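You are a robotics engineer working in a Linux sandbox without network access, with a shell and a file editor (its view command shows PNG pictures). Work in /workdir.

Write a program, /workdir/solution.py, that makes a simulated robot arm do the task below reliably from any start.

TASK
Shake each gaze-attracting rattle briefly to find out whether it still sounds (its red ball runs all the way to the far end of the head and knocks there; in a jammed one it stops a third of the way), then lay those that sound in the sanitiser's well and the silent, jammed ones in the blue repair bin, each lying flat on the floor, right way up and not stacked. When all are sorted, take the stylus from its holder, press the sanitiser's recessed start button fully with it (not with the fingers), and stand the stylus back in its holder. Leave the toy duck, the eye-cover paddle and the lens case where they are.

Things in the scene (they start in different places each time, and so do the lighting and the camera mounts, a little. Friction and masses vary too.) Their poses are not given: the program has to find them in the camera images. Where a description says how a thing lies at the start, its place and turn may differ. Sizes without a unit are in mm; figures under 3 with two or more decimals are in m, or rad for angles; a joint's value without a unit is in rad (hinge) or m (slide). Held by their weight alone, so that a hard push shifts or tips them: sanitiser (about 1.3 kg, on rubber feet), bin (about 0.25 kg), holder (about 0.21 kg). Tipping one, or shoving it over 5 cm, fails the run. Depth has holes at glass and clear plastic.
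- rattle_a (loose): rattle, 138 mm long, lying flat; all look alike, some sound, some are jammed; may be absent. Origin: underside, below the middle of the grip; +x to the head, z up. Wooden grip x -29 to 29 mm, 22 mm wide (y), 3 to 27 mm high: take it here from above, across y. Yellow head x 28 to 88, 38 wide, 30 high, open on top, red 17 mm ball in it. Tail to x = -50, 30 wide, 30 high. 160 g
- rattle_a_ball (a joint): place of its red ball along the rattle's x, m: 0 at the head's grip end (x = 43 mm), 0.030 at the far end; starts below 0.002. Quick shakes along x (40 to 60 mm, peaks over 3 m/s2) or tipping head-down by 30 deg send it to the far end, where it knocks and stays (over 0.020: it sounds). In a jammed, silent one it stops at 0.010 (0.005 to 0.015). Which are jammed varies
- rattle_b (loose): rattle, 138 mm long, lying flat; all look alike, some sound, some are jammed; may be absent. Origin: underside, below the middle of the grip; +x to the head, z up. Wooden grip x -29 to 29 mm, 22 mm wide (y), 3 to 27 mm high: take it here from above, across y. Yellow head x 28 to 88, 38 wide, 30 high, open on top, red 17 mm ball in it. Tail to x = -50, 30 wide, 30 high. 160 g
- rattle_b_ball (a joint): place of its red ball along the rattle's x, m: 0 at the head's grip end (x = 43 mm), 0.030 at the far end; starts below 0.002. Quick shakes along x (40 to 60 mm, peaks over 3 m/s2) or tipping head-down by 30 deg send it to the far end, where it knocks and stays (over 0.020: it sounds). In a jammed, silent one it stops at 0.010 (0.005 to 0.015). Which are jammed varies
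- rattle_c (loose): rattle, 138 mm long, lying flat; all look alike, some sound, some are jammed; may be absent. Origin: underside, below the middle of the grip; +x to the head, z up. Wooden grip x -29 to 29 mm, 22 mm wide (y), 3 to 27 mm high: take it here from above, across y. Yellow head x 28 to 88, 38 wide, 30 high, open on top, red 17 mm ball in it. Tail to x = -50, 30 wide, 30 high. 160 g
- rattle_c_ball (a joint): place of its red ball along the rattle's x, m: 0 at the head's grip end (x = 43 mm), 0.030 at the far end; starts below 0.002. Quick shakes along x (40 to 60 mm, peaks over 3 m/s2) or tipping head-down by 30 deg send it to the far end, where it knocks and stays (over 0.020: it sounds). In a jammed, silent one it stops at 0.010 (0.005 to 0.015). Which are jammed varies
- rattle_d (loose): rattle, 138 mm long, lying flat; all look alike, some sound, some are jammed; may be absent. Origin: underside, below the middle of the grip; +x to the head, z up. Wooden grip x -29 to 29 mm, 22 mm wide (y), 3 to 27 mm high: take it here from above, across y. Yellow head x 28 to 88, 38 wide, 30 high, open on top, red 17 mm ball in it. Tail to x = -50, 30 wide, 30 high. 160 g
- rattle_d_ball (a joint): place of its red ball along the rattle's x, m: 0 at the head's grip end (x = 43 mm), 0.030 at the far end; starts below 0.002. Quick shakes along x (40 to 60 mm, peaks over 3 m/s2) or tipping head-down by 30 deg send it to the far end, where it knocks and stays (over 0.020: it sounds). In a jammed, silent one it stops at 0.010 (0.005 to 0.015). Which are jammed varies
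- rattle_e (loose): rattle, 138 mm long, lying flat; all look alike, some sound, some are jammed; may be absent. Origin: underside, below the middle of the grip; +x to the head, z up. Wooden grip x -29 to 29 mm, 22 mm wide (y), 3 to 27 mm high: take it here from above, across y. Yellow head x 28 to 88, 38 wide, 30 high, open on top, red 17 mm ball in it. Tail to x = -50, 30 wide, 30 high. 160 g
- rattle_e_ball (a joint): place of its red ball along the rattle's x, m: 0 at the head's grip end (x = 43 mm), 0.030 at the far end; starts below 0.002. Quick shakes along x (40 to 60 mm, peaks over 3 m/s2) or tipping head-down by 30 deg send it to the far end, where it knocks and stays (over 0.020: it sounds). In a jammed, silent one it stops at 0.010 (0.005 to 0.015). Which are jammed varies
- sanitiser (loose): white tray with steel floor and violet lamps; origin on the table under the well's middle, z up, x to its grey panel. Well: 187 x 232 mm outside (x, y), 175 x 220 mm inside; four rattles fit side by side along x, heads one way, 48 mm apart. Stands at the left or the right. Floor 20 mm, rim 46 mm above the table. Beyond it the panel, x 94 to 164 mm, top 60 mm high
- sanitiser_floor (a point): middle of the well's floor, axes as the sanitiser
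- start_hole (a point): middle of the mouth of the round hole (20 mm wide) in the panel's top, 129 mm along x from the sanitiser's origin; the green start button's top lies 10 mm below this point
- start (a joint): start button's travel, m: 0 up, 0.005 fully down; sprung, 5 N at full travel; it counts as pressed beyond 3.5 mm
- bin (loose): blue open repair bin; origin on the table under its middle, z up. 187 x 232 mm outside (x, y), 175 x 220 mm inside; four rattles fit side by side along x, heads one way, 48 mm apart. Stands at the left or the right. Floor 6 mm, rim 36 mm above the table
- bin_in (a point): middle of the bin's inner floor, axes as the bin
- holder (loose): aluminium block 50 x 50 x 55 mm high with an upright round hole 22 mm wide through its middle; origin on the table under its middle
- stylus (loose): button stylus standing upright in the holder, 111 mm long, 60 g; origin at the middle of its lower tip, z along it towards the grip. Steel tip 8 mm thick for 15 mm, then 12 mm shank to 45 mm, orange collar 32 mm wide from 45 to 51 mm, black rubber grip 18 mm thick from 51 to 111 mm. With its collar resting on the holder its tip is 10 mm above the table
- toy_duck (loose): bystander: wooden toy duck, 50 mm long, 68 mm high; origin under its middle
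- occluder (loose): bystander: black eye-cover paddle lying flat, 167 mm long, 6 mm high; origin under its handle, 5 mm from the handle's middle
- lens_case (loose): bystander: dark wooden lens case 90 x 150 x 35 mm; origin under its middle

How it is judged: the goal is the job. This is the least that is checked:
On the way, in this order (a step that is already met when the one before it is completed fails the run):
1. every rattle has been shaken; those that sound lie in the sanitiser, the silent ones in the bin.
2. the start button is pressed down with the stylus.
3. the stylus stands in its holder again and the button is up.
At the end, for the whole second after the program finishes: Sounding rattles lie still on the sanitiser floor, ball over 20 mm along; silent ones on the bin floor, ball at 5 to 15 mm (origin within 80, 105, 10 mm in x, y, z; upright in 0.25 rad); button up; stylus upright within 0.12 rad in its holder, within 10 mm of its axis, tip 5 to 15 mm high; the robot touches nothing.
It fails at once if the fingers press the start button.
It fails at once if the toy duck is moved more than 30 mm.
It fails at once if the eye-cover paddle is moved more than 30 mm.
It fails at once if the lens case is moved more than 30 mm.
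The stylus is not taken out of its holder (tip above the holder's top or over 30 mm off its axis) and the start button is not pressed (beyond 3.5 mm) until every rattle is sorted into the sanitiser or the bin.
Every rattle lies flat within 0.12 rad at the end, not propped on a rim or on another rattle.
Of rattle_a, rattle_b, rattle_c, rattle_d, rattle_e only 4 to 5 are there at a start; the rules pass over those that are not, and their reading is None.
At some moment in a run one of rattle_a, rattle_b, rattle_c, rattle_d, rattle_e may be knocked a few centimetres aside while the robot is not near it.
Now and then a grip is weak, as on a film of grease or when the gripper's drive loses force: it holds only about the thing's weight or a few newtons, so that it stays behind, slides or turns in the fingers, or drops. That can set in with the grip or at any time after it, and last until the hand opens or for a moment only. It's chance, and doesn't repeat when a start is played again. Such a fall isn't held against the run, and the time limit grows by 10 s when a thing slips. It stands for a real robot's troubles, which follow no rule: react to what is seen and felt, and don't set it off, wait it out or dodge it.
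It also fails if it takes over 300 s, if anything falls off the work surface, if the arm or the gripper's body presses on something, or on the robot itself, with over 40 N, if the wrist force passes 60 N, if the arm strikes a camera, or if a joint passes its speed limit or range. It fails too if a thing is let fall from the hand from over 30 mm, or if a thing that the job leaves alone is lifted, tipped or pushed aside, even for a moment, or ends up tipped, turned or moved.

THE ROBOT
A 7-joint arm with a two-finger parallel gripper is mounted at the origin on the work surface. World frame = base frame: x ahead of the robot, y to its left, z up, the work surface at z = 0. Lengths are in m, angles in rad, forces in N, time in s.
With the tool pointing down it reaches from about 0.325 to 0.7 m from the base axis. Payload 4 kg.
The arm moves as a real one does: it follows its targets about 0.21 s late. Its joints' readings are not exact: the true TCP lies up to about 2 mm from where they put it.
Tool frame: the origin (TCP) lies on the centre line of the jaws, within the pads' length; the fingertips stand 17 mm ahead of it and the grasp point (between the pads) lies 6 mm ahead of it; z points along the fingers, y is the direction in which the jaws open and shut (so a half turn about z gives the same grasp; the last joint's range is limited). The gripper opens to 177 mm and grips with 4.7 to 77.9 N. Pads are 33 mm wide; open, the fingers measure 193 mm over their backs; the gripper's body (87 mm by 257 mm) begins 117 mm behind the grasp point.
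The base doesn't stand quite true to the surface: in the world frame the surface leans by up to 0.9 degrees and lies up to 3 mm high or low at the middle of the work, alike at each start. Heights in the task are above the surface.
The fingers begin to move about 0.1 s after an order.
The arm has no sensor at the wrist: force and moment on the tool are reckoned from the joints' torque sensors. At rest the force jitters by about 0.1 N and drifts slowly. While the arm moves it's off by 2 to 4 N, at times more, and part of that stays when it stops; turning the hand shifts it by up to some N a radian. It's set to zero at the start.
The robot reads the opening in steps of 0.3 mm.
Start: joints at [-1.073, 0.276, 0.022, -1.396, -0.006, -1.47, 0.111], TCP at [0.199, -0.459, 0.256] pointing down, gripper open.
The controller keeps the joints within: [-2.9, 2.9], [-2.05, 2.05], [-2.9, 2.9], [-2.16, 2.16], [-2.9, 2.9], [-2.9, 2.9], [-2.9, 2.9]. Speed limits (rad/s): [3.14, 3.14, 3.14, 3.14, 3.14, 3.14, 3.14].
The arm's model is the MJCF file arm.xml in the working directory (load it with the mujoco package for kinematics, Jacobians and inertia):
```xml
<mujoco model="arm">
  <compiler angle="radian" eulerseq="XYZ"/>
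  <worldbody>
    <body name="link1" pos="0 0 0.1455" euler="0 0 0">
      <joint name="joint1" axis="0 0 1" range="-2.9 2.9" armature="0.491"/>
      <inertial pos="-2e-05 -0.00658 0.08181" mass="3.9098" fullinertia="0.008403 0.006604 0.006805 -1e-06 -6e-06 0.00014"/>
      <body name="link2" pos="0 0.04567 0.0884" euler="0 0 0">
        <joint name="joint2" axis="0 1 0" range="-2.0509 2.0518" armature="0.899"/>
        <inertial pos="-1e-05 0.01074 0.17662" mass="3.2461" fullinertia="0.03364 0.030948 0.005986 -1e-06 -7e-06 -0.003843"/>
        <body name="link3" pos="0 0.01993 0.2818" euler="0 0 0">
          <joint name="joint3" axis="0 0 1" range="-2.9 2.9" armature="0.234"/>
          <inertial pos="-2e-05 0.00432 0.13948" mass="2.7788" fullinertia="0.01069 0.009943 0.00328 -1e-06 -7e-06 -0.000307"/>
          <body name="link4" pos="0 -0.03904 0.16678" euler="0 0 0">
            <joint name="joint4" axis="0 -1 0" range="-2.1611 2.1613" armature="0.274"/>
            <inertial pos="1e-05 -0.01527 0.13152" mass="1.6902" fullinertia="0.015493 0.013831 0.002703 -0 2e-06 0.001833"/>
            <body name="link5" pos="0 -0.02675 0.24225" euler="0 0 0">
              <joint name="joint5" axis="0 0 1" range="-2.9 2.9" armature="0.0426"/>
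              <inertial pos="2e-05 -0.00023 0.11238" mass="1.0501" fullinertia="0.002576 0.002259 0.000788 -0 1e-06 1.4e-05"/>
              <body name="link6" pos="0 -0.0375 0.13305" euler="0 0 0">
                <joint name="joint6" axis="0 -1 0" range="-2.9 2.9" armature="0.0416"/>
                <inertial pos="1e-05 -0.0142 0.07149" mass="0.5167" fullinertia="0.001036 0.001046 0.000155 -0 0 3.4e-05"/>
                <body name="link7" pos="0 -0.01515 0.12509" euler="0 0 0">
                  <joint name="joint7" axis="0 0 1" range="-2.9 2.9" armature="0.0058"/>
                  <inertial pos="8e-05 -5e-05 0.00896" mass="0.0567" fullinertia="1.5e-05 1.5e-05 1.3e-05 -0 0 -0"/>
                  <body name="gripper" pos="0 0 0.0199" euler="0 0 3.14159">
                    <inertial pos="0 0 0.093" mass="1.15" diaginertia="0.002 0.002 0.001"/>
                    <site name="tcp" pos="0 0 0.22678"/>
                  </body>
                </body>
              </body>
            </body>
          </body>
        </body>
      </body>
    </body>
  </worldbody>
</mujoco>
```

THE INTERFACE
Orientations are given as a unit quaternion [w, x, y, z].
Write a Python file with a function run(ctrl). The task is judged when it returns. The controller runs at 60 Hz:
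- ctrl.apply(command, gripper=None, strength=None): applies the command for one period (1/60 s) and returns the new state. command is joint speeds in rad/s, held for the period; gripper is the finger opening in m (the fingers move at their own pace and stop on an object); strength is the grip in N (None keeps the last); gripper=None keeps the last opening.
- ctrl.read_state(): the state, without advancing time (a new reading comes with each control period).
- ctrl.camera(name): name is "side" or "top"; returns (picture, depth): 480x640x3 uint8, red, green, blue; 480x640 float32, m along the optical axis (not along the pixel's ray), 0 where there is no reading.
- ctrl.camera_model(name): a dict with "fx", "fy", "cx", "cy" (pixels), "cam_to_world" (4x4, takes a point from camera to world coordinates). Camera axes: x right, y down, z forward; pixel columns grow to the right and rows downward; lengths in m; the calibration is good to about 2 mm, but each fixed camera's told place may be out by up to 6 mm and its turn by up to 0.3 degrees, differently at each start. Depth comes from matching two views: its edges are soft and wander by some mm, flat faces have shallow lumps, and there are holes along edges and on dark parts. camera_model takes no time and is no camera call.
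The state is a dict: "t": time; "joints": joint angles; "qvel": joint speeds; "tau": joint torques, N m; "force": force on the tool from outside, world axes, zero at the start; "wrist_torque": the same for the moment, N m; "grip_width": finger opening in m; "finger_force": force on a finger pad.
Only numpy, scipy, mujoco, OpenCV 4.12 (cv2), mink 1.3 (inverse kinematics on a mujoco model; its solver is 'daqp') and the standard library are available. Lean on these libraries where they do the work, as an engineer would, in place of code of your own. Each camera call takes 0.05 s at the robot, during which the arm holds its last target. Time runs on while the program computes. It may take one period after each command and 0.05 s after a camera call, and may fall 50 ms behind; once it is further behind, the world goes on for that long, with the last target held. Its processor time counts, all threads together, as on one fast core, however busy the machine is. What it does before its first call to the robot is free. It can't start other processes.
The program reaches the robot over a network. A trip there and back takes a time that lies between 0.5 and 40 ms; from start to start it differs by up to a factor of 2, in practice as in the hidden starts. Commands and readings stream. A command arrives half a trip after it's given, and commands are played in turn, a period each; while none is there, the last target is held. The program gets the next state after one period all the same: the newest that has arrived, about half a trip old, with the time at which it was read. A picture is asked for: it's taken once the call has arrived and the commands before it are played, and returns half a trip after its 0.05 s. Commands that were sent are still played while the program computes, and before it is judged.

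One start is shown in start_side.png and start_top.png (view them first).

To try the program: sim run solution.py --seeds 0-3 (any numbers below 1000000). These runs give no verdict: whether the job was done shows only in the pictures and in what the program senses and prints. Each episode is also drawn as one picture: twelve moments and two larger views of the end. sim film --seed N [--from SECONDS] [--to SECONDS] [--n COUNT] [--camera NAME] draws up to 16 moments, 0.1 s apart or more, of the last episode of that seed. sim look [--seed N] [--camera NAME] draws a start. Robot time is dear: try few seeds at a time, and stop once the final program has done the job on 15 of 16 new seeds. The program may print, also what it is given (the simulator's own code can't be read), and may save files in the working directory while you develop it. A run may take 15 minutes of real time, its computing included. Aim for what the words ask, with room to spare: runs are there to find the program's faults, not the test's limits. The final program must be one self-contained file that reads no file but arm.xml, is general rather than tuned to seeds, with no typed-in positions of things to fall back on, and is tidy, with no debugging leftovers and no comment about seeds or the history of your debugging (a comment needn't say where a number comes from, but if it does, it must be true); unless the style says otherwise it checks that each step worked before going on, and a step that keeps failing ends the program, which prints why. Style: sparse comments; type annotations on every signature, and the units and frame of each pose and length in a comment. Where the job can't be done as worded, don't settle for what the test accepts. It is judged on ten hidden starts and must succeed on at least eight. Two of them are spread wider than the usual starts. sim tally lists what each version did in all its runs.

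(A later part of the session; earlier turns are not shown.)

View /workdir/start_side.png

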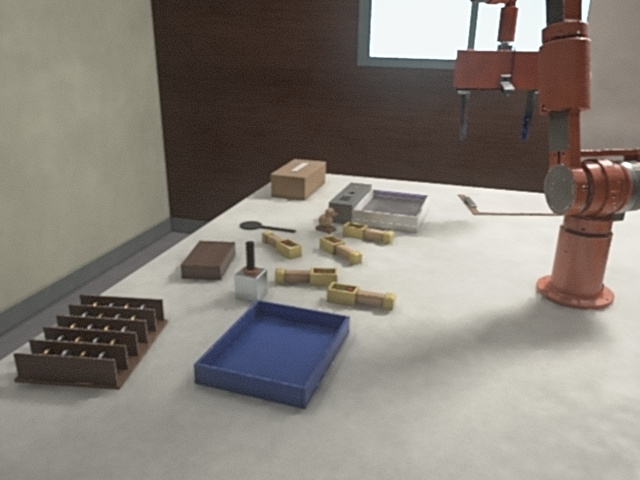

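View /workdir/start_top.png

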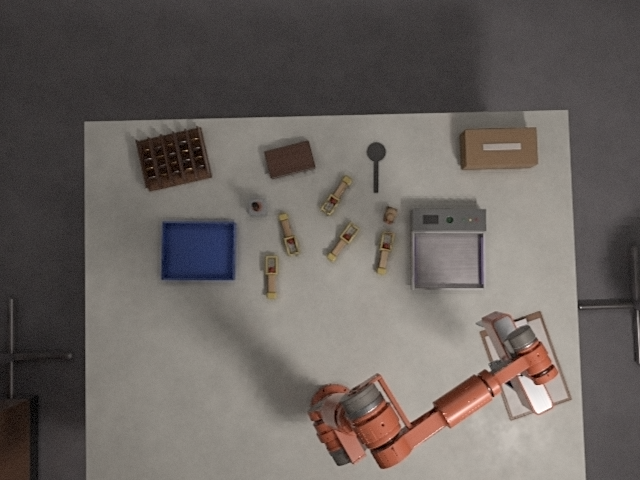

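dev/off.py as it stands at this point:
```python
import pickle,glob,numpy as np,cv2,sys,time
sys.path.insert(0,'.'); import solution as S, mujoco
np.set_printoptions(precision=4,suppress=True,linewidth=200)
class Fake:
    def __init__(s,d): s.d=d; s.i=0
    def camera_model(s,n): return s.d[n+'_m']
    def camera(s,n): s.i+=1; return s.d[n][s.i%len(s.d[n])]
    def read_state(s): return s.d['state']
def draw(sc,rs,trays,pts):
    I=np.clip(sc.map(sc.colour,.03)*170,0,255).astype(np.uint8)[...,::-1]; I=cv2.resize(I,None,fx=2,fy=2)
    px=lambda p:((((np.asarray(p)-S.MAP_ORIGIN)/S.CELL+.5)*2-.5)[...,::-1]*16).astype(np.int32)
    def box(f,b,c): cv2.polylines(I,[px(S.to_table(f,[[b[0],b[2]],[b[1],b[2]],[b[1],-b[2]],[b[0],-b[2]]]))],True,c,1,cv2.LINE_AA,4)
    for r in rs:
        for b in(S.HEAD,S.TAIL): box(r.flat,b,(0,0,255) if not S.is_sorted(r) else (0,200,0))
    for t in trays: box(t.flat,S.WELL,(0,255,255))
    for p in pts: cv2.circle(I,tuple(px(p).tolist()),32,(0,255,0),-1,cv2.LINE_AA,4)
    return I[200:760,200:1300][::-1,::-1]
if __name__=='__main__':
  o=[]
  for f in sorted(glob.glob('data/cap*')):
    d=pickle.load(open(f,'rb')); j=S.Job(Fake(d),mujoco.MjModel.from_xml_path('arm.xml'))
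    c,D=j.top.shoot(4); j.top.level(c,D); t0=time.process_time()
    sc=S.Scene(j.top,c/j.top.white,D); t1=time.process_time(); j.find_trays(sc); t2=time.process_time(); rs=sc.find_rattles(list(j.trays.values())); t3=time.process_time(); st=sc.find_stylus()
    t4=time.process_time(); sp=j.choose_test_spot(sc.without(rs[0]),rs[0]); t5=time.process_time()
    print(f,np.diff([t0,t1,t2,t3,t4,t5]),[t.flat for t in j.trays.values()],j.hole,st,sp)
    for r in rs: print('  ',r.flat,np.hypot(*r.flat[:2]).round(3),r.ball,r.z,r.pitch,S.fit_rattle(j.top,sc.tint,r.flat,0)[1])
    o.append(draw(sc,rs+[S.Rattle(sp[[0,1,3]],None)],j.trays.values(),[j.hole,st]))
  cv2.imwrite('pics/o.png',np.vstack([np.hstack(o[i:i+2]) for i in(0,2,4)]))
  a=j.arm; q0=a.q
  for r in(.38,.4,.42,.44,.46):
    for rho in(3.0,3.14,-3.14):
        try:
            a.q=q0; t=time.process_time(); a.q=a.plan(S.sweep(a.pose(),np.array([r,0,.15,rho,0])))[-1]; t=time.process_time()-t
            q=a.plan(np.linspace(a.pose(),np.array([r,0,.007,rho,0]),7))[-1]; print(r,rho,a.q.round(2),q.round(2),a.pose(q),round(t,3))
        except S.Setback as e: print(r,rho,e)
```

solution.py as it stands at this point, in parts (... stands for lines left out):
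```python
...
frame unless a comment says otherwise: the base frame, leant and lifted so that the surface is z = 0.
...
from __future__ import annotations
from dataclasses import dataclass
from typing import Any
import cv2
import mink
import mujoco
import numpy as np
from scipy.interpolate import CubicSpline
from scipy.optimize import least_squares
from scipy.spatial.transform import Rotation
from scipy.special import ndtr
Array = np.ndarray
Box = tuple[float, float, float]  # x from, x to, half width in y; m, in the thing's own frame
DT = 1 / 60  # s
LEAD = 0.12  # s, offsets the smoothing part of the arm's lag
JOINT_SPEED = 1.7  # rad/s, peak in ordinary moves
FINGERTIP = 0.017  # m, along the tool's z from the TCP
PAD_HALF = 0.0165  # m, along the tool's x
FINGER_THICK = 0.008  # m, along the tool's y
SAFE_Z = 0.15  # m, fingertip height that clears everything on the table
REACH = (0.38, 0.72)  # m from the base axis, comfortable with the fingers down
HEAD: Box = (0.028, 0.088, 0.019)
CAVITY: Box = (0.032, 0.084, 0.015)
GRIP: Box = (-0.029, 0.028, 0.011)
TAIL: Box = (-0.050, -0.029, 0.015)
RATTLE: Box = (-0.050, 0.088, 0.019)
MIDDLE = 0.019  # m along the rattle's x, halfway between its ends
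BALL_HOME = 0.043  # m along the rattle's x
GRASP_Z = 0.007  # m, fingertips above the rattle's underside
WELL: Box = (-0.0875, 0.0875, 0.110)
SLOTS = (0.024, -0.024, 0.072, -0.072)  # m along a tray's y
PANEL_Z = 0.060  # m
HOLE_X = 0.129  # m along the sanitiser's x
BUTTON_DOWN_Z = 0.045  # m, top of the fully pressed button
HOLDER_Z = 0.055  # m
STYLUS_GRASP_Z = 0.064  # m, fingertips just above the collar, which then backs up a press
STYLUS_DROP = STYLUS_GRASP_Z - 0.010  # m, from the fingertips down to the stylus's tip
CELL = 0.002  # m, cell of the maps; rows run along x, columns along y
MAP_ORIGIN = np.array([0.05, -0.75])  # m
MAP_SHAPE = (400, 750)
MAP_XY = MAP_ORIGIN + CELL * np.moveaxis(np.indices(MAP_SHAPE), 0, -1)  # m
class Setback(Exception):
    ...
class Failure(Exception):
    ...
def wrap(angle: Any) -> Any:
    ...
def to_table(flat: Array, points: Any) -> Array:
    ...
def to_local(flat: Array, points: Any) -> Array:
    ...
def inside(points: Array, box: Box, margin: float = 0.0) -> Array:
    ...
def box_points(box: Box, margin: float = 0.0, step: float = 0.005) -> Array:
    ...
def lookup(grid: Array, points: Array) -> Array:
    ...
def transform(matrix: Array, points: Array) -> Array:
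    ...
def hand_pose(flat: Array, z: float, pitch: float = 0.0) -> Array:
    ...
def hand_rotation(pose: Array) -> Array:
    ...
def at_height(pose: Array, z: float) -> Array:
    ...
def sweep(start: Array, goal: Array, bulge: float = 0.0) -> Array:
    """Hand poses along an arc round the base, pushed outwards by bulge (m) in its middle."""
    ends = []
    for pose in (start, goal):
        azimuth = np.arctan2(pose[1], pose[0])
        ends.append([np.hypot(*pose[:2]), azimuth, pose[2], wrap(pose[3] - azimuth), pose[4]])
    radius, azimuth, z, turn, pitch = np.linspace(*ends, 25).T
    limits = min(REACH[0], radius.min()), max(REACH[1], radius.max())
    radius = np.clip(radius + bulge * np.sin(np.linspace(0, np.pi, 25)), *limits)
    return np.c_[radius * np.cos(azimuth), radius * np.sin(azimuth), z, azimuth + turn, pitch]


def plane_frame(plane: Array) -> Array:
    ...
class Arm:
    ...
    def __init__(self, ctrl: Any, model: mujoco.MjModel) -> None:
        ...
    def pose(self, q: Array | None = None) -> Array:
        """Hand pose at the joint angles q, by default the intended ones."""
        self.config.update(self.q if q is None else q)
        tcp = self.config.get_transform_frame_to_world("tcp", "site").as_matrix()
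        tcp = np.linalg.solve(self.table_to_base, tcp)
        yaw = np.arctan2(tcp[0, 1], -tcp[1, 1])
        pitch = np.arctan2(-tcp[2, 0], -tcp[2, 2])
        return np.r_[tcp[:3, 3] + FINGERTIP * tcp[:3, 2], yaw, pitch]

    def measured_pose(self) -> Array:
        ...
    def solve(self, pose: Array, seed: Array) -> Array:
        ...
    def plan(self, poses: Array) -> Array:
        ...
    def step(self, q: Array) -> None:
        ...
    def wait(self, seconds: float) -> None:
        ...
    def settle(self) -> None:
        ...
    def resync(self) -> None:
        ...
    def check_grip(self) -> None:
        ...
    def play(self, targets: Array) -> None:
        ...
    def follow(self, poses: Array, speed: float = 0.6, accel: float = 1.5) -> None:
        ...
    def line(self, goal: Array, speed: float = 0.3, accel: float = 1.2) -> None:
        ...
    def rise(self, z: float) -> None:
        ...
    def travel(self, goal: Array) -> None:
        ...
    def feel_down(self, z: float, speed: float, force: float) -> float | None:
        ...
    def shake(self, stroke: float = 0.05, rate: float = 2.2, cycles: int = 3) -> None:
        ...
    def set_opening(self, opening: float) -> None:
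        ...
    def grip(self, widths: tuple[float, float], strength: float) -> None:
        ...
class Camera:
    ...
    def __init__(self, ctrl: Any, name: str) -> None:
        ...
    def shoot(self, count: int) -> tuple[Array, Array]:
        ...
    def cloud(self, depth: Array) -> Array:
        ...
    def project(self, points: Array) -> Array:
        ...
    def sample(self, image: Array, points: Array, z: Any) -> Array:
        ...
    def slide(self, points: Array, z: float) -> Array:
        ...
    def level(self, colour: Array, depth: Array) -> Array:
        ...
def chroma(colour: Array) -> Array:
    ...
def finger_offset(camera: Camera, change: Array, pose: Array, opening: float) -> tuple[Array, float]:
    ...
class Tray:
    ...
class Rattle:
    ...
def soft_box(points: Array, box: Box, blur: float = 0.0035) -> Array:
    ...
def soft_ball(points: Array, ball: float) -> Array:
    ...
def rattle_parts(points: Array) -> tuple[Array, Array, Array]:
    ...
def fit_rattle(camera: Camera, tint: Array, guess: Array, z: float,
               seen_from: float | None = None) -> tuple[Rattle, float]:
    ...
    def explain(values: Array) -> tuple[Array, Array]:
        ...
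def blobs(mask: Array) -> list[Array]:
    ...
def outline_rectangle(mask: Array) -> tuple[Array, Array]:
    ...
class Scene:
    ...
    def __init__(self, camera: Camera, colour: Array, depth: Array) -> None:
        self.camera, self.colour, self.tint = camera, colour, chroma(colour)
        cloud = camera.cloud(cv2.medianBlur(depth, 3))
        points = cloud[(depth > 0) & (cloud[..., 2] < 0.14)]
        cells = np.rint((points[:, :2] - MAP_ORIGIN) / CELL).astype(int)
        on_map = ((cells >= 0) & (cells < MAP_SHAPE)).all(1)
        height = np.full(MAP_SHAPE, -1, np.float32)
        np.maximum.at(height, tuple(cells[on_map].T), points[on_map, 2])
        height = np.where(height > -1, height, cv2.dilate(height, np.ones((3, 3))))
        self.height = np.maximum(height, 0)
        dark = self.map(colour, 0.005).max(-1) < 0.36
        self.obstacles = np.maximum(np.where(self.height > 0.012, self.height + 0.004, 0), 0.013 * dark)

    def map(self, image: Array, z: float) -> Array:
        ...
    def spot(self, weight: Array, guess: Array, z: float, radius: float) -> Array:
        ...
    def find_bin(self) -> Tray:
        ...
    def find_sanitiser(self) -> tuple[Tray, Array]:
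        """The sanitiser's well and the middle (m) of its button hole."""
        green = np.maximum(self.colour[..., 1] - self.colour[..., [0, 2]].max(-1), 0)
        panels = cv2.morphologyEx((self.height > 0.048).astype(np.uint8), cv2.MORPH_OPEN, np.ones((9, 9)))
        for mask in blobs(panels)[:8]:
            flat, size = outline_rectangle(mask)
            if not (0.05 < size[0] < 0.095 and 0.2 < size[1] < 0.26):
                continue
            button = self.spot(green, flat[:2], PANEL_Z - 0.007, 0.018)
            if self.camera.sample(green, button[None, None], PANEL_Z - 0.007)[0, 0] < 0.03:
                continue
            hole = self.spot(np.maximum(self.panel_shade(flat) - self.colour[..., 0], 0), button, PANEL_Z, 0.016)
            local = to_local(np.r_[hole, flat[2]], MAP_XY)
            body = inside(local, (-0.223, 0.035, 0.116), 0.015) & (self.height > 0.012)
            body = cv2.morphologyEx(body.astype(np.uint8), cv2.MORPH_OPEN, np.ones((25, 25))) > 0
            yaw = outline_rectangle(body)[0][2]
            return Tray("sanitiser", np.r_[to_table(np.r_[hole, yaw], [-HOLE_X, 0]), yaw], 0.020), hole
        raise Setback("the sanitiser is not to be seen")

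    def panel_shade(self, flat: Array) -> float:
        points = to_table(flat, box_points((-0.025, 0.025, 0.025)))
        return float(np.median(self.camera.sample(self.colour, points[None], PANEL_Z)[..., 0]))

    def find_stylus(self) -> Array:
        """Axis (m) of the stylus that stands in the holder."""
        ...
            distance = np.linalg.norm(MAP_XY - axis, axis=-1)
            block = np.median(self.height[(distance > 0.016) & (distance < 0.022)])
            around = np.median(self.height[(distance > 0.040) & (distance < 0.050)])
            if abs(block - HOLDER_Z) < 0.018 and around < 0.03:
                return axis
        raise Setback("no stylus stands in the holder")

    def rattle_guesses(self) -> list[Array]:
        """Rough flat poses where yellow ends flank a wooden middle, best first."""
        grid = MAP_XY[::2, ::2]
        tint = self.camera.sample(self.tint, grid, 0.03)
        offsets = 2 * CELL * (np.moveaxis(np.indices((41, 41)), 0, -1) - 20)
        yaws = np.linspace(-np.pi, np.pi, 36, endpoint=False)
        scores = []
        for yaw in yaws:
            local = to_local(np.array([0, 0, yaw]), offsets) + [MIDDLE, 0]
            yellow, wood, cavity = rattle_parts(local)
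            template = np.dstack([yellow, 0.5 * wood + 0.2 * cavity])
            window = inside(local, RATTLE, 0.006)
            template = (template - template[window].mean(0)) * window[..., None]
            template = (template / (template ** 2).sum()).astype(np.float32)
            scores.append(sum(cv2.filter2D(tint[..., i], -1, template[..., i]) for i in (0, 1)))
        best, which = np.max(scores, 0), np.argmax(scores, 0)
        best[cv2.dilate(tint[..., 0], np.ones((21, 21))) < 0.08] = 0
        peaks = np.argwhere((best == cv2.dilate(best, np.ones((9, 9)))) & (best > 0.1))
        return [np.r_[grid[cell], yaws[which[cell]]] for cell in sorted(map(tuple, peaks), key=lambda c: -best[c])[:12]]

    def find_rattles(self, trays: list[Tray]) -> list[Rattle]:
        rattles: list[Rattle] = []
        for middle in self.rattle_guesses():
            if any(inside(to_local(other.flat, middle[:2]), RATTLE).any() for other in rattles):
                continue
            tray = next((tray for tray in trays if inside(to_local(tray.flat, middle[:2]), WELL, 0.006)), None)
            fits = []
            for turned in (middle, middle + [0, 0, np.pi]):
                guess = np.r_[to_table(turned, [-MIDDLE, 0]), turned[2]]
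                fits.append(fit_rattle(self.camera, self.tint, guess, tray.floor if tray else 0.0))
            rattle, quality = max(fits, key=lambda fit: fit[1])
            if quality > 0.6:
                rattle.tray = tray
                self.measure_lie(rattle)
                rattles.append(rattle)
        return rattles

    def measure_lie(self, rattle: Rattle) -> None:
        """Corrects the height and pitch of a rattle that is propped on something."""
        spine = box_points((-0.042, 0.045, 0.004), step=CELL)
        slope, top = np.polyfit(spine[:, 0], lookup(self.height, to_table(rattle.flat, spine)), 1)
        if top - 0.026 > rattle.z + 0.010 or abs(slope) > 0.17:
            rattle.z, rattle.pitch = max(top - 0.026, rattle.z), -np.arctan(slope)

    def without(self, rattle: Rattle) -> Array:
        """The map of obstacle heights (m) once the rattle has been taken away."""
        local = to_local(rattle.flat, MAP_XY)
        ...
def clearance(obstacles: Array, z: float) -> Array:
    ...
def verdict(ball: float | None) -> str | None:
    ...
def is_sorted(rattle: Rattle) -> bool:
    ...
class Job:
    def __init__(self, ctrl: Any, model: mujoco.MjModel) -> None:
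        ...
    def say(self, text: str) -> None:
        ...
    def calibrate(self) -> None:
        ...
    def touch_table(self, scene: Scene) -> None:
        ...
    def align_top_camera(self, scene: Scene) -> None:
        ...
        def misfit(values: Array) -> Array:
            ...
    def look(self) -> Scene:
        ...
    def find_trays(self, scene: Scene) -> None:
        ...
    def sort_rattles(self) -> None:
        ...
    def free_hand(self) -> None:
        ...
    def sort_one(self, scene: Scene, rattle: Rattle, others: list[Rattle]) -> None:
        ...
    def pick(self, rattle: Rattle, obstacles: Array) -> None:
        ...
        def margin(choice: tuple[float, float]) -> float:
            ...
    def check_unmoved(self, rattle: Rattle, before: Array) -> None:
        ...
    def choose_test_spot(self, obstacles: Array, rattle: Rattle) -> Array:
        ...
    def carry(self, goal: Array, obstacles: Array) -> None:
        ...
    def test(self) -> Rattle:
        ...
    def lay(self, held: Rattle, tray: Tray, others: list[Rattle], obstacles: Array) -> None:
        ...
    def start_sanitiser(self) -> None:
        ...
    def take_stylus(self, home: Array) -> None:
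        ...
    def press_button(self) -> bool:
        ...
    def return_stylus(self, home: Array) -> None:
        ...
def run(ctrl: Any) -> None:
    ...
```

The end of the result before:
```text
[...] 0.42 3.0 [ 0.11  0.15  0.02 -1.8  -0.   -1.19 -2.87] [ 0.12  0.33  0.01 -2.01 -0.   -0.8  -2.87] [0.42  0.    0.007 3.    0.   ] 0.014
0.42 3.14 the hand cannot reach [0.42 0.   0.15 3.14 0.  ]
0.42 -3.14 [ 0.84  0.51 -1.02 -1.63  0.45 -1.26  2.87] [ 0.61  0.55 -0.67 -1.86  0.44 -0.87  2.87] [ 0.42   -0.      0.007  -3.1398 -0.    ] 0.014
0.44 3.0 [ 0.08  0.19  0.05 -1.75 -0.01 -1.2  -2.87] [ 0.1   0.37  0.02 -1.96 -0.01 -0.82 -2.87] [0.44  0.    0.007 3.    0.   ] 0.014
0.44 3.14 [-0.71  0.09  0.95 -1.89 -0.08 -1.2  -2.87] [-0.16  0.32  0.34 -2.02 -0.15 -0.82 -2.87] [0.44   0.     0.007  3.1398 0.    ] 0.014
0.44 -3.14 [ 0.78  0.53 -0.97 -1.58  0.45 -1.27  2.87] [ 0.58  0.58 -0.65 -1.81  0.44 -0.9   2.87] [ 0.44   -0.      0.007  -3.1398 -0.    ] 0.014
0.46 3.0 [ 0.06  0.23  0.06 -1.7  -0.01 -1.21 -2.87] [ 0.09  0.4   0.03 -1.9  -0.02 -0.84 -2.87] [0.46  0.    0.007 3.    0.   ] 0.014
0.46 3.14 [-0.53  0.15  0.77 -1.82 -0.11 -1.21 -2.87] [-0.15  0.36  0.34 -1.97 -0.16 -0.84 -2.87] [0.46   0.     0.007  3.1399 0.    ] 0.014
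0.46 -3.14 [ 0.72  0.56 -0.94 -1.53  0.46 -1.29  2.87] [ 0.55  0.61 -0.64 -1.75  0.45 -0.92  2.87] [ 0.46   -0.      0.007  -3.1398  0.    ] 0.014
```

```bash
cd /workdir; python - <<'E'
s=open('solution.py').read()
a=s.index('    def rattle_guesses'); b=s.index('    def find_rattles')
s=s[:a]+'''    def rattle_guesses(self) -> list[Array]:
        """Rough flat poses where a yellow head, a wooden grip and a yellow tail line up, best first."""
        grid = MAP_XY[::2, ::2]
        tint = cv2.morphologyEx(self.camera.sample(self.tint, grid, 0.03), cv2.MORPH_TOPHAT, np.ones((15, 15)))
        yellow = cv2.blur(tint[..., 0], (3, 3))
        wood = cv2.blur(tint[..., 1] - 0.5 * tint[..., 0], (3, 3))
        cells = np.argwhere(wood > 0.05)
        places = grid[tuple(cells.T)]
        yaws = np.linspace(-np.pi, np.pi, 48, endpoint=False)

        def along(image: Array, points: list[list[float]]) -> Array:
            offsets = np.array([to_table(np.array([0, 0, yaw]), points) for yaw in yaws])
            at = np.rint(cells[:, None, None] + offsets / (2 * CELL)).astype(int)
            at = np.clip(at, 0, np.array(image.shape) - 1)
            return np.maximum(image[at[..., 0], at[..., 1]], 0)

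        head = along(yellow, [[0.055, 0.015], [0.055, -0.015], [0.075, 0.015], [0.075, -0.015], [0.084, 0]])
        tail = along(yellow, [[-0.039, 0]])[..., 0]
        grip = along(wood, [[-0.018, 0], [0, 0], [0.018, 0]]).min(-1)
        scores = np.cbrt(np.sqrt(head.mean(-1) * head.min(-1)) * tail * grip)
        guesses: list[Array] = []
        while len(guesses) < 12 and scores.max(initial=0) > 0.06:
            place, yaw = np.unravel_index(scores.argmax(), scores.shape)
            guesses.append(np.r_[places[place], yaws[yaw]])
            scores[np.linalg.norm(places - places[place], axis=1) < 0.022] = 0
        return guesses

    def find_rattles(self, trays: list[Tray]) -> list[Rattle]:
        rattles: list[Rattle] = []
        for guess in self.rattle_guesses():
            if any(inside(to_local(other.flat, guess[:2]), RATTLE).any() for other in rattles):
                continue
            middle = to_table(guess, [MIDDLE, 0])
            tray = next((tray for tray in trays if inside(to_local(tray.flat, middle), WELL, 0.006)), None)
            rattle, quality = fit_rattle(self.camera, self.tint, guess, tray.floor if tray else 0.0)
            if quality > 0.65:
                rattle.tray = tray
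                self.measure_lie(rattle)
                rattles.append(rattle)
        return rattles

'''+s[s.index('    def measure_lie'):]
a=s.index('            local = to_local(np.r_[hole, flat[2]], MAP_XY)'); b=s.index('            return Tray("sanitiser"')
s=s[:a]+'''            yaw = max(flat[2] + np.arange(-0.12, 0.12, 0.004), key=lambda yaw: self.edge_contrast(np.r_[hole, yaw]))
'''+s[b:]
s=s.replace('''    def panel_shade''','''    def edge_contrast(self, hole: Array) -> float:
        """How sharply the sanitiser's long edges show, were its button hole at this flat pose."""
        contrast = 0.0
        for x, z in ((0.164, PANEL_Z), (0.094, PANEL_Z), (-0.0935, 0.046)):  # m, sanitiser frame
            strip = np.stack(np.meshgrid(x - HOLE_X + np.arange(-0.008, 0.009, 0.002), np.linspace(-0.11, 0.11, 45)), -1)
            profile = self.camera.sample(self.colour, to_table(hole, strip), z).mean((0, 2))
            contrast += (np.diff(profile) ** 2).sum()
        return contrast

    def panel_shade''')
s=s.replace('''        ends.append([np.hypot(*pose[:2]), azimuth, pose[2], wrap(pose[3] - azimuth), pose[4]])
''','''        turn = wrap(pose[3] - azimuth + 0.09) - 0.09  # the arm reaches further round clockwise
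        ends.append([np.hypot(*pose[:2]), azimuth, pose[2], turn, pose[4]])
''')
open('solution.py','w').write(s)
s=open('dev/off.py').read()
s=s.replace("(.38,.4,.42,.44,.46)","(.38,.42,.6,.72,.75)").replace("(3.0,3.14,-3.14)","(3.05,3.06)")
s=s.replace("    for r in rs: print","    print(len(sc.rattle_guesses()))\n    for r in rs: print")
open('dev/off.py','w').write(s)
E
OMP_NUM_THREADS=1 python dev/off.py
```

```text
data/cap0_907.pkl [0.2268 0.0779 0.5632 0.0368 0.3122] [array([ 0.3995,  0.4258, -0.0406]), array([ 0.4665, -0.2667, -0.0432])] [0.5284 0.4205] [ 0.6219 -0.2358] [ 0.23   -0.31    0.023   0.6509  0.    ]
12
   [ 0.1052 -0.5432  3.181 ] 0.553 None 0.0 -0.20850056697297484 0.6207372545030384
   [ 0.6501 -0.1497 -0.0768] 0.667 0.0004329905440968146 0.0 0.0 0.913457001005793
   [0.4555 0.0471 0.9077] 0.458 0.0006589412276829248 0.0 0.0 0.9223514242991508
   [ 0.721  -0.0391  1.844 ] 0.722 0.0013053103935295 0.0 0.0 0.9071122021791448
   [ 0.5436  0.1858 -0.5813] 0.574 0.0017197616546901291 0.0 0.0 0.9077475287636833
data/cap1_905.pkl [0.1518 0.0771 0.4361 0.0367 0.2996] [array([ 0.3747, -0.3641,  0.043 ]), array([ 0.4658,  0.4008, -0.0117])] [ 0.5036 -0.3586] [ 0.5416 -0.0855] [ 0.39   -0.11    0.023   1.6251  0.    ]
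12
   [0.685  0.1535 1.9433] 0.702 0.000492064860249849 0.0 0.0 0.9064218449908692
   [ 0.5015 -0.0035  0.7628] 0.502 0.0011741495562288351 0.0 0.0 0.9165044472675401
   [ 0.5672 -0.1731 -3.0554] 0.593 0.001367374787589337 0.0 0.0 0.9134266293398127
   [0.4343 0.0739 1.2324] 0.441 0.0018709588109488652 0.0 0.0 0.9043202044614094
data/cap2_906.pkl [0.1445 0.0783 0.4713 0.0371 0.3049] [array([ 0.3669, -0.2905,  0.0134]), array([ 0.3417,  0.3195, -0.0376])] [ 0.4959 -0.2888] [0.6707 0.1125] [ 0.59    0.13    0.023  -1.3665  0.    ]
12
   [ 0.5987 -0.0153 -2.688 ] 0.599 0.0005575753032604187 0.0 0.0 0.9100781894690635
   [ 0.694  -0.1034 -1.3027] 0.702 -0.0003868261834469775 0.0 0.0 0.8967025930933719
   [ 0.5237  0.1052 -1.2859] 0.534 -0.0006135448095427126 0.0 0.0 0.8907881518306853
data/cap3_903.pkl [0.0721 0.0755 0.5251 0.0383 0.3112] [array([ 0.3984,  0.3571, -0.055 ]), array([ 0.4323, -0.424 ,  0.0177])] [0.5272 0.35  ] [0.6302 0.1373] [ 0.45   -0.09    0.023   1.7026  0.    ]
12
   [ 0.5345 -0.0581  0.0139] 0.538 0.0002923185933638951 0.0 0.0 0.9130072704038547
   [ 0.5515  0.0199 -0.0223] 0.552 0.00044182153453852977 0.0 0.0 0.9157703987963463
   [ 0.4907  0.1541 -2.551 ] 0.514 0.0006837892637902978 0.0 0.0 0.9176874719443224
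   [ 0.7084 -0.1012 -2.0841] 0.716 0.001687512205743289 0.0 0.0 0.9204065131243899
data/cap4_2936.pkl [0.0728 0.077  0.4461 0.0364 0.3018] [array([ 0.4151,  0.3476, -0.0464]), array([ 0.5178, -0.4466, -0.04  ])] [0.544  0.3416] [ 0.6254 -0.2063] [ 0.39   -0.09    0.023   1.0399  0.    ]
12
   [ 0.4986 -0.2299  0.877 ] 0.549 0.0007534010156415109 0.0 0.0 0.9133596313684799
   [ 0.4845 -0.135   0.7932] 0.503 0.0017898880675130129 0.0 0.0 0.9059731315640489
   [0.6489 0.0631 0.7419] 0.652 0.0006352475589027452 0.0 0.0 0.9145508440157801
data/cap5_2939.pkl [0.0718 0.0832 0.4466 0.0373 0.3182] [array([0.4005, 0.373 , 0.0187]), array([ 0.36  , -0.3413,  0.0234])] [0.5294 0.3754] [0.6672 0.1614] [ 0.61   -0.01    0.023   1.8836  0.    ]
12
   [ 0.6688  0.0301 -0.2488] 0.67 0.0011888395810193096 0.0 0.0 0.8900812752181919
   [0.4688 0.1777 0.1424] 0.501 0.0009313657000245275 0.0 0.0 0.9081631382461188
   [ 0.5181  0.0241 -1.1053] 0.519 0.0007051190495807538 0.0 0.0 0.929313500367636
0.38 3.05 [-0.09  0.03  0.25 -1.94 -0.03 -1.18 -2.87] [ 0.06  0.25  0.1  -2.13 -0.04 -0.77 -2.87] [ 0.3804  0.0002  0.0072  3.0489 -0.0015] 0.022
0.38 3.06 [ 0.99  0.54 -1.22 -1.71  0.53 -1.27  2.87] [ 0.74  0.56 -0.81 -1.95  0.53 -0.86  2.87] [ 0.38   -0.      0.007   3.0602 -0.    ] 0.014
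0.42 3.05 [-0.21  0.1   0.38 -1.86 -0.04 -1.19 -2.87] [ 0.02  0.31  0.12 -2.03 -0.05 -0.8  -2.87] [0.42   0.     0.007  3.0499 0.    ] 0.014
0.42 3.06 [ 0.86  0.58 -1.13 -1.62  0.54 -1.29  2.87] [ 0.67  0.61 -0.77 -1.84  0.53 -0.91  2.87] [ 0.42   -0.      0.007   3.0602 -0.    ] 0.014
0.6 3.05 [-0.07  0.5   0.25 -1.3  -0.12 -1.35 -2.87] [-0.02  0.63  0.17 -1.49 -0.12 -1.03 -2.87] [0.6    0.     0.007  3.0499 0.    ] 0.014
0.6 3.06 [ 0.49  0.91 -1.04 -1.05  0.75 -1.53  2.87] [ 0.47  0.95 -0.79 -1.27  0.67 -1.19  2.87] [ 0.6    -0.      0.007   3.0603  0.0001] 0.014
0.72 3.05 [-0.06  0.81  0.35 -0.75 -0.25 -1.61 -2.87] [-0.04  0.89  0.25 -1.   -0.2  -1.27 -2.87] [0.72   0.     0.007  3.0499 0.    ] 0.016
0.72 3.06 the hand cannot reach [ 0.72   0.     0.15  -3.223  0.   ]
0.75 3.05 [-0.06  0.92  0.47 -0.54 -0.37 -1.73 -2.87] [-0.04  0.96  0.29 -0.84 -0.25 -1.36 -2.87] [0.75   0.     0.007  3.0499 0.0001] 0.014
0.75 3.06 the hand cannot reach [ 0.75   0.     0.15  -3.223  0.   ]
```

```bash
cd /workdir; python - <<'E'
s=open('solution.py').read()
s=s.replace("def rattle_guesses(self)","def rattle_guesses(self, trays: list[Tray])").replace("in self.rattle_guesses():","in self.rattle_guesses(trays):")
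s=s.replace('''        tint = cv2.morphologyEx(self.camera.sample(self.tint, grid, 0.03), cv2.MORPH_TOPHAT, np.ones((15, 15)))
''','''        tint = self.camera.sample(self.tint * ~self.overhead[..., None], grid, 0.03)
        for tray in trays:
            well = inside(to_local(tray.flat, grid), WELL)
            tint[well] -= 0.7 * np.minimum(np.percentile(tint[well], 25, axis=0), 0)
''')
s=s.replace('''        points = cloud[(depth > 0) & (cloud[..., 2] < 0.14)]
''','''        self.overhead = cv2.dilate(((depth > 0) & (cloud[..., 2] > 0.14)).astype(np.uint8), np.ones((7, 7))) > 0
        points = cloud[(depth > 0) & ~self.overhead]
''')
s=s.replace("scores.max(initial=0) > 0.06","scores.max(initial=0) > 0.05")
s=s.replace('''        turn = wrap(pose[3] - azimuth + 0.09) - 0.09  # the arm reaches further round clockwise
        ends.append([np.hypot(*pose[:2]), azimuth, pose[2], turn, pose[4]])
''','''        ends.append([np.hypot(*pose[:2]), azimuth, pose[2], pose[3] - azimuth, pose[4]])
    seam = np.interp(ends[1][0], [0.4, 0.6], [-0.09, 0.1])  # where turning the other way round gets easier
    ends[1][3] = wrap(ends[1][3] - seam) + seam
''')
s=s.replace('''        """Hand pose at the joint angles q, by default the intended ones."""
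        self.config.update(self.q if q is None else q)
''','''        """Hand pose at the joint angles q, by default the intended ones; its yaw is not wrapped."""
        q = self.q if q is None else q
        self.config.update(q)
''')
s=s.replace('''        yaw = np.arctan2(tcp[0, 1], -tcp[1, 1])
''','''        rough_yaw = q[0] + q[2] - q[6]
        yaw = rough_yaw + wrap(np.arctan2(tcp[0, 1], -tcp[1, 1]) - rough_yaw)
''')
open('solution.py','w').write(s)
s=open('dev/off.py').read()
s=s.replace("(.38,.42,.6,.72,.75)","(.38,.5,.6,.72,.75)").replace("(3.05,3.06)","(3.05,3.14,3.24,3.25)").replace("rattle_guesses()","rattle_guesses(list(j.trays.values()))")
open('dev/off.py','w').write(s)
E
OMP_NUM_THREADS=1 python dev/off.py
```

```text
data/cap0_907.pkl [0.2139 0.0795 0.2689 0.037  0.3185] [array([ 0.3995,  0.4258, -0.0406]), array([ 0.4665, -0.2667, -0.0432])] [0.5284 0.4205] [ 0.6219 -0.2358] [ 0.61   -0.05    0.023   1.8182  0.    ]
8
   [ 0.6501 -0.1497 -0.0768] 0.667 0.0004329905440968146 0.0 0.0 0.913457001005793
   [0.4555 0.0472 0.9089] 0.458 0.0006301979540393707 0.0 0.0 0.9222065249104936
   [ 0.721  -0.0391  1.844 ] 0.722 0.0013053103935295 0.0 0.0 0.9071122021791448
   [ 0.5436  0.1858 -0.5813] 0.574 0.0017197616546901291 0.0 0.0 0.9077475287636833
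data/cap1_905.pkl [0.1555 0.0809 0.2657 0.0388 0.3082] [array([ 0.3747, -0.3641,  0.043 ]), array([ 0.4658,  0.4008, -0.0117])] [ 0.5036 -0.3586] [ 0.5416 -0.0855] [ 0.39   -0.11    0.023   1.6251  0.    ]
8
   [0.685  0.1535 1.9433] 0.702 0.000492064860249849 0.0 0.0 0.9064218449908692
   [ 0.5015 -0.0035  0.7628] 0.502 0.0011741495562288351 0.0 0.0 0.9165044472675401
   [ 0.5672 -0.1731 -3.0554] 0.593 0.001367374787589337 0.0 0.0 0.9134266293398127
   [0.4343 0.0739 1.2324] 0.441 0.0018709588109488652 0.0 0.0 0.9043202044614094
data/cap2_906.pkl [0.0897 0.0801 0.3053 0.0385 0.3097] [array([ 0.3669, -0.2905,  0.0134]), array([ 0.3417,  0.3195, -0.0376])] [ 0.4959 -0.2888] [0.6707 0.1125] [ 0.59    0.13    0.023  -1.3665  0.    ]
8
   [ 0.5987 -0.0153 -2.688 ] 0.599 0.0005575753032604187 0.0 0.0 0.9100781894690635
   [ 0.694  -0.1034 -1.3027] 0.702 -0.0003868261834469775 0.0 0.0 0.8967025930933719
   [ 0.5237  0.1052 -1.2859] 0.534 -0.0006135448095427126 0.0 0.0 0.8907881518306853
   [ 0.4163  0.1117 -1.2543] 0.431 0.0006101148974150002 0.0 0.0 0.8993884116690329
data/cap3_903.pkl [0.0891 0.0779 0.172  0.0381 0.312 ] [array([ 0.3984,  0.3571, -0.055 ]), array([ 0.4323, -0.424 ,  0.0177])] [0.5272 0.35  ] [0.6302 0.1373] [ 0.41   -0.09    0.023   1.6839  0.    ]
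8
   [ 0.5515  0.0199 -0.0223] 0.552 0.00044182153453852977 0.0 0.0 0.9157703987963463
   [ 0.5345 -0.0581  0.0139] 0.538 0.0002923185933638951 0.0 0.0 0.9130072704038547
   [ 0.4907  0.1541 -2.551 ] 0.514 0.0006837892637902978 0.0 0.0 0.9176874719443224
   [ 0.7084 -0.1012 -2.0841] 0.716 0.001687512205743289 0.0 0.0 0.9204065131243899
data/cap4_2936.pkl [0.088  0.1034 0.1833 0.04   0.3033] [array([ 0.4151,  0.3476, -0.0464]), array([ 0.5178, -0.4466, -0.04  ])] [0.544  0.3416] [ 0.6254 -0.2063] [ 0.39   -0.09    0.023   1.0399  0.    ]
8
   [ 0.4987 -0.2299  0.8793] 0.549 0.00073371661251705 0.0 0.0 0.9134672516962421
   [ 0.4845 -0.135   0.7932] 0.503 0.0017898880675130129 0.0 0.0 0.9059731315640489
   [0.6489 0.0631 0.7419] 0.652 0.0006352475589027452 0.0 0.0 0.9145508440157801
   [ 0.5978 -0.0508 -0.7701] 0.6 -0.00011324765854597246 0.0 0.0 0.9038034369357979
data/cap5_2939.pkl [0.0753 0.0832 0.153  0.0387 0.3115] [array([0.4005, 0.373 , 0.0187]), array([ 0.36  , -0.3413,  0.0234])] [0.5294 0.3754] [0.6672 0.1614] [ 0.41    0.11    0.023  -1.6379  0.    ]
8
   [0.4688 0.1777 0.1424] 0.501 0.0009313657000245275 0.0 0.0 0.9081631382461188
   [ 0.5181  0.0241 -1.1053] 0.519 0.0007051190495807538 0.0 0.0 0.929313500367636
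   [ 0.6688  0.0301 -0.2488] 0.67 0.0011888395810193096 0.0 0.0 0.8900812752181919
   [ 0.5129 -0.177   1.731 ] 0.543 0.0009335418082648107 0.0 0.0 0.9208729857008912
0.38 3.05 [-0.09  0.03  0.25 -1.94 -0.03 -1.18 -2.87] [ 0.06  0.25  0.1  -2.13 -0.04 -0.77 -2.87] [ 0.3804  0.0002  0.0072  3.0489 -0.0015] 0.022
0.38 3.14 the hand cannot reach [0.38  0.    0.007 3.14  0.   ]
0.38 3.24 the hand cannot reach [0.38  0.    0.007 3.24  0.   ]
0.38 3.25 the hand cannot reach [0.38  0.    0.007 3.25  0.   ]
0.5 3.05 [-0.1   0.28  0.26 -1.63 -0.08 -1.24 -2.87] [-0.    0.45  0.15 -1.81 -0.08 -0.89 -2.87] [0.5    0.     0.007  3.0499 0.    ] 0.014
0.5 3.14 [-0.37  0.25  0.61 -1.69 -0.15 -1.25 -2.87] [-0.15  0.43  0.33 -1.85 -0.18 -0.89 -2.87] [0.5    0.     0.007  3.1399 0.    ] 0.014
0.5 3.24 [ 0.56  0.53 -0.7  -1.45  0.35 -1.29  2.87] [-0.31  0.42  0.55 -1.9  -0.28 -0.9  -2.87] [0.5    0.     0.007  3.2398 0.    ] 0.014
0.5 3.25 [ 0.55  0.52 -0.68 -1.45  0.33 -1.29  2.87] [-0.33  0.42  0.57 -1.9  -0.28 -0.9  -2.87] [0.5    0.     0.007  3.2498 0.    ] 0.014
0.6 3.05 [-0.07  0.5   0.25 -1.3  -0.12 -1.35 -2.87] [-0.02  0.63  0.17 -1.49 -0.12 -1.03 -2.87] [0.6    0.     0.007  3.0499 0.    ] 0.014
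0.6 3.14 [-0.23  0.48  0.5  -1.35 -0.23 -1.36 -2.87] [-0.14  0.61  0.35 -1.53 -0.23 -1.04 -2.87] [0.6    0.     0.007  3.1399 0.    ] 0.014
0.6 3.24 [-0.42  0.49  0.78 -1.41 -0.34 -1.38 -2.87] [-0.28  0.61  0.55 -1.58 -0.35 -1.05 -2.87] [0.6    0.     0.007  3.2398 0.    ] 0.014
0.6 3.25 [ 0.39  0.72 -0.61 -1.12  0.39 -1.42  2.87] [-0.29  0.61  0.57 -1.58 -0.36 -1.05 -2.87] [0.6    0.     0.007  3.2498 0.    ] 0.014
0.72 3.05 [-0.06  0.81  0.35 -0.75 -0.25 -1.61 -2.87] [-0.04  0.89  0.25 -1.   -0.2  -1.27 -2.87] [0.72   0.     0.007  3.0499 0.    ] 0.014
0.72 3.14 [-0.18  0.8   0.63 -0.82 -0.43 -1.62 -2.87] [-0.14  0.87  0.46 -1.06 -0.36 -1.29 -2.87] [0.72   0.     0.007  3.1398 0.0001] 0.014
0.72 3.24 [-0.31  0.81  0.93 -0.9  -0.62 -1.66 -2.87] [-0.26  0.87  0.69 -1.12 -0.53 -1.32 -2.87] [0.72   0.     0.007  3.2397 0.0001] 0.015
0.72 3.25 [ 0.23  1.11 -0.95 -0.48  0.83 -1.72  2.87] [-0.28  0.88  0.71 -1.12 -0.55 -1.32 -2.87] [0.72   0.     0.007  3.2497 0.0001] 0.015
0.75 3.05 [-0.06  0.92  0.47 -0.54 -0.37 -1.73 -2.87] [-0.04  0.96  0.29 -0.84 -0.25 -1.36 -2.87] [0.75   0.     0.007  3.0499 0.0001] 0.014
0.75 3.14 [-0.18  0.9   0.8  -0.63 -0.61 -1.74 -2.87] [-0.15  0.95  0.53 -0.91 -0.43 -1.38 -2.87] [0.75   0.     0.007  3.1398 0.0001] 0.014
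0.75 3.24 [-0.31  0.93  1.16 -0.73 -0.86 -1.8  -2.87] [-0.27  0.96  0.79 -0.97 -0.63 -1.42 -2.87] [0.75   0.     0.007  3.2396 0.0002] 0.015
0.75 3.25 [ 0.1   1.27 -1.62 -0.25  1.55 -1.87  2.87] [-0.28  0.96  0.81 -0.98 -0.65 -1.42 -2.87] [0.7499 0.     0.007  3.2496 0.0002] 0.016
```

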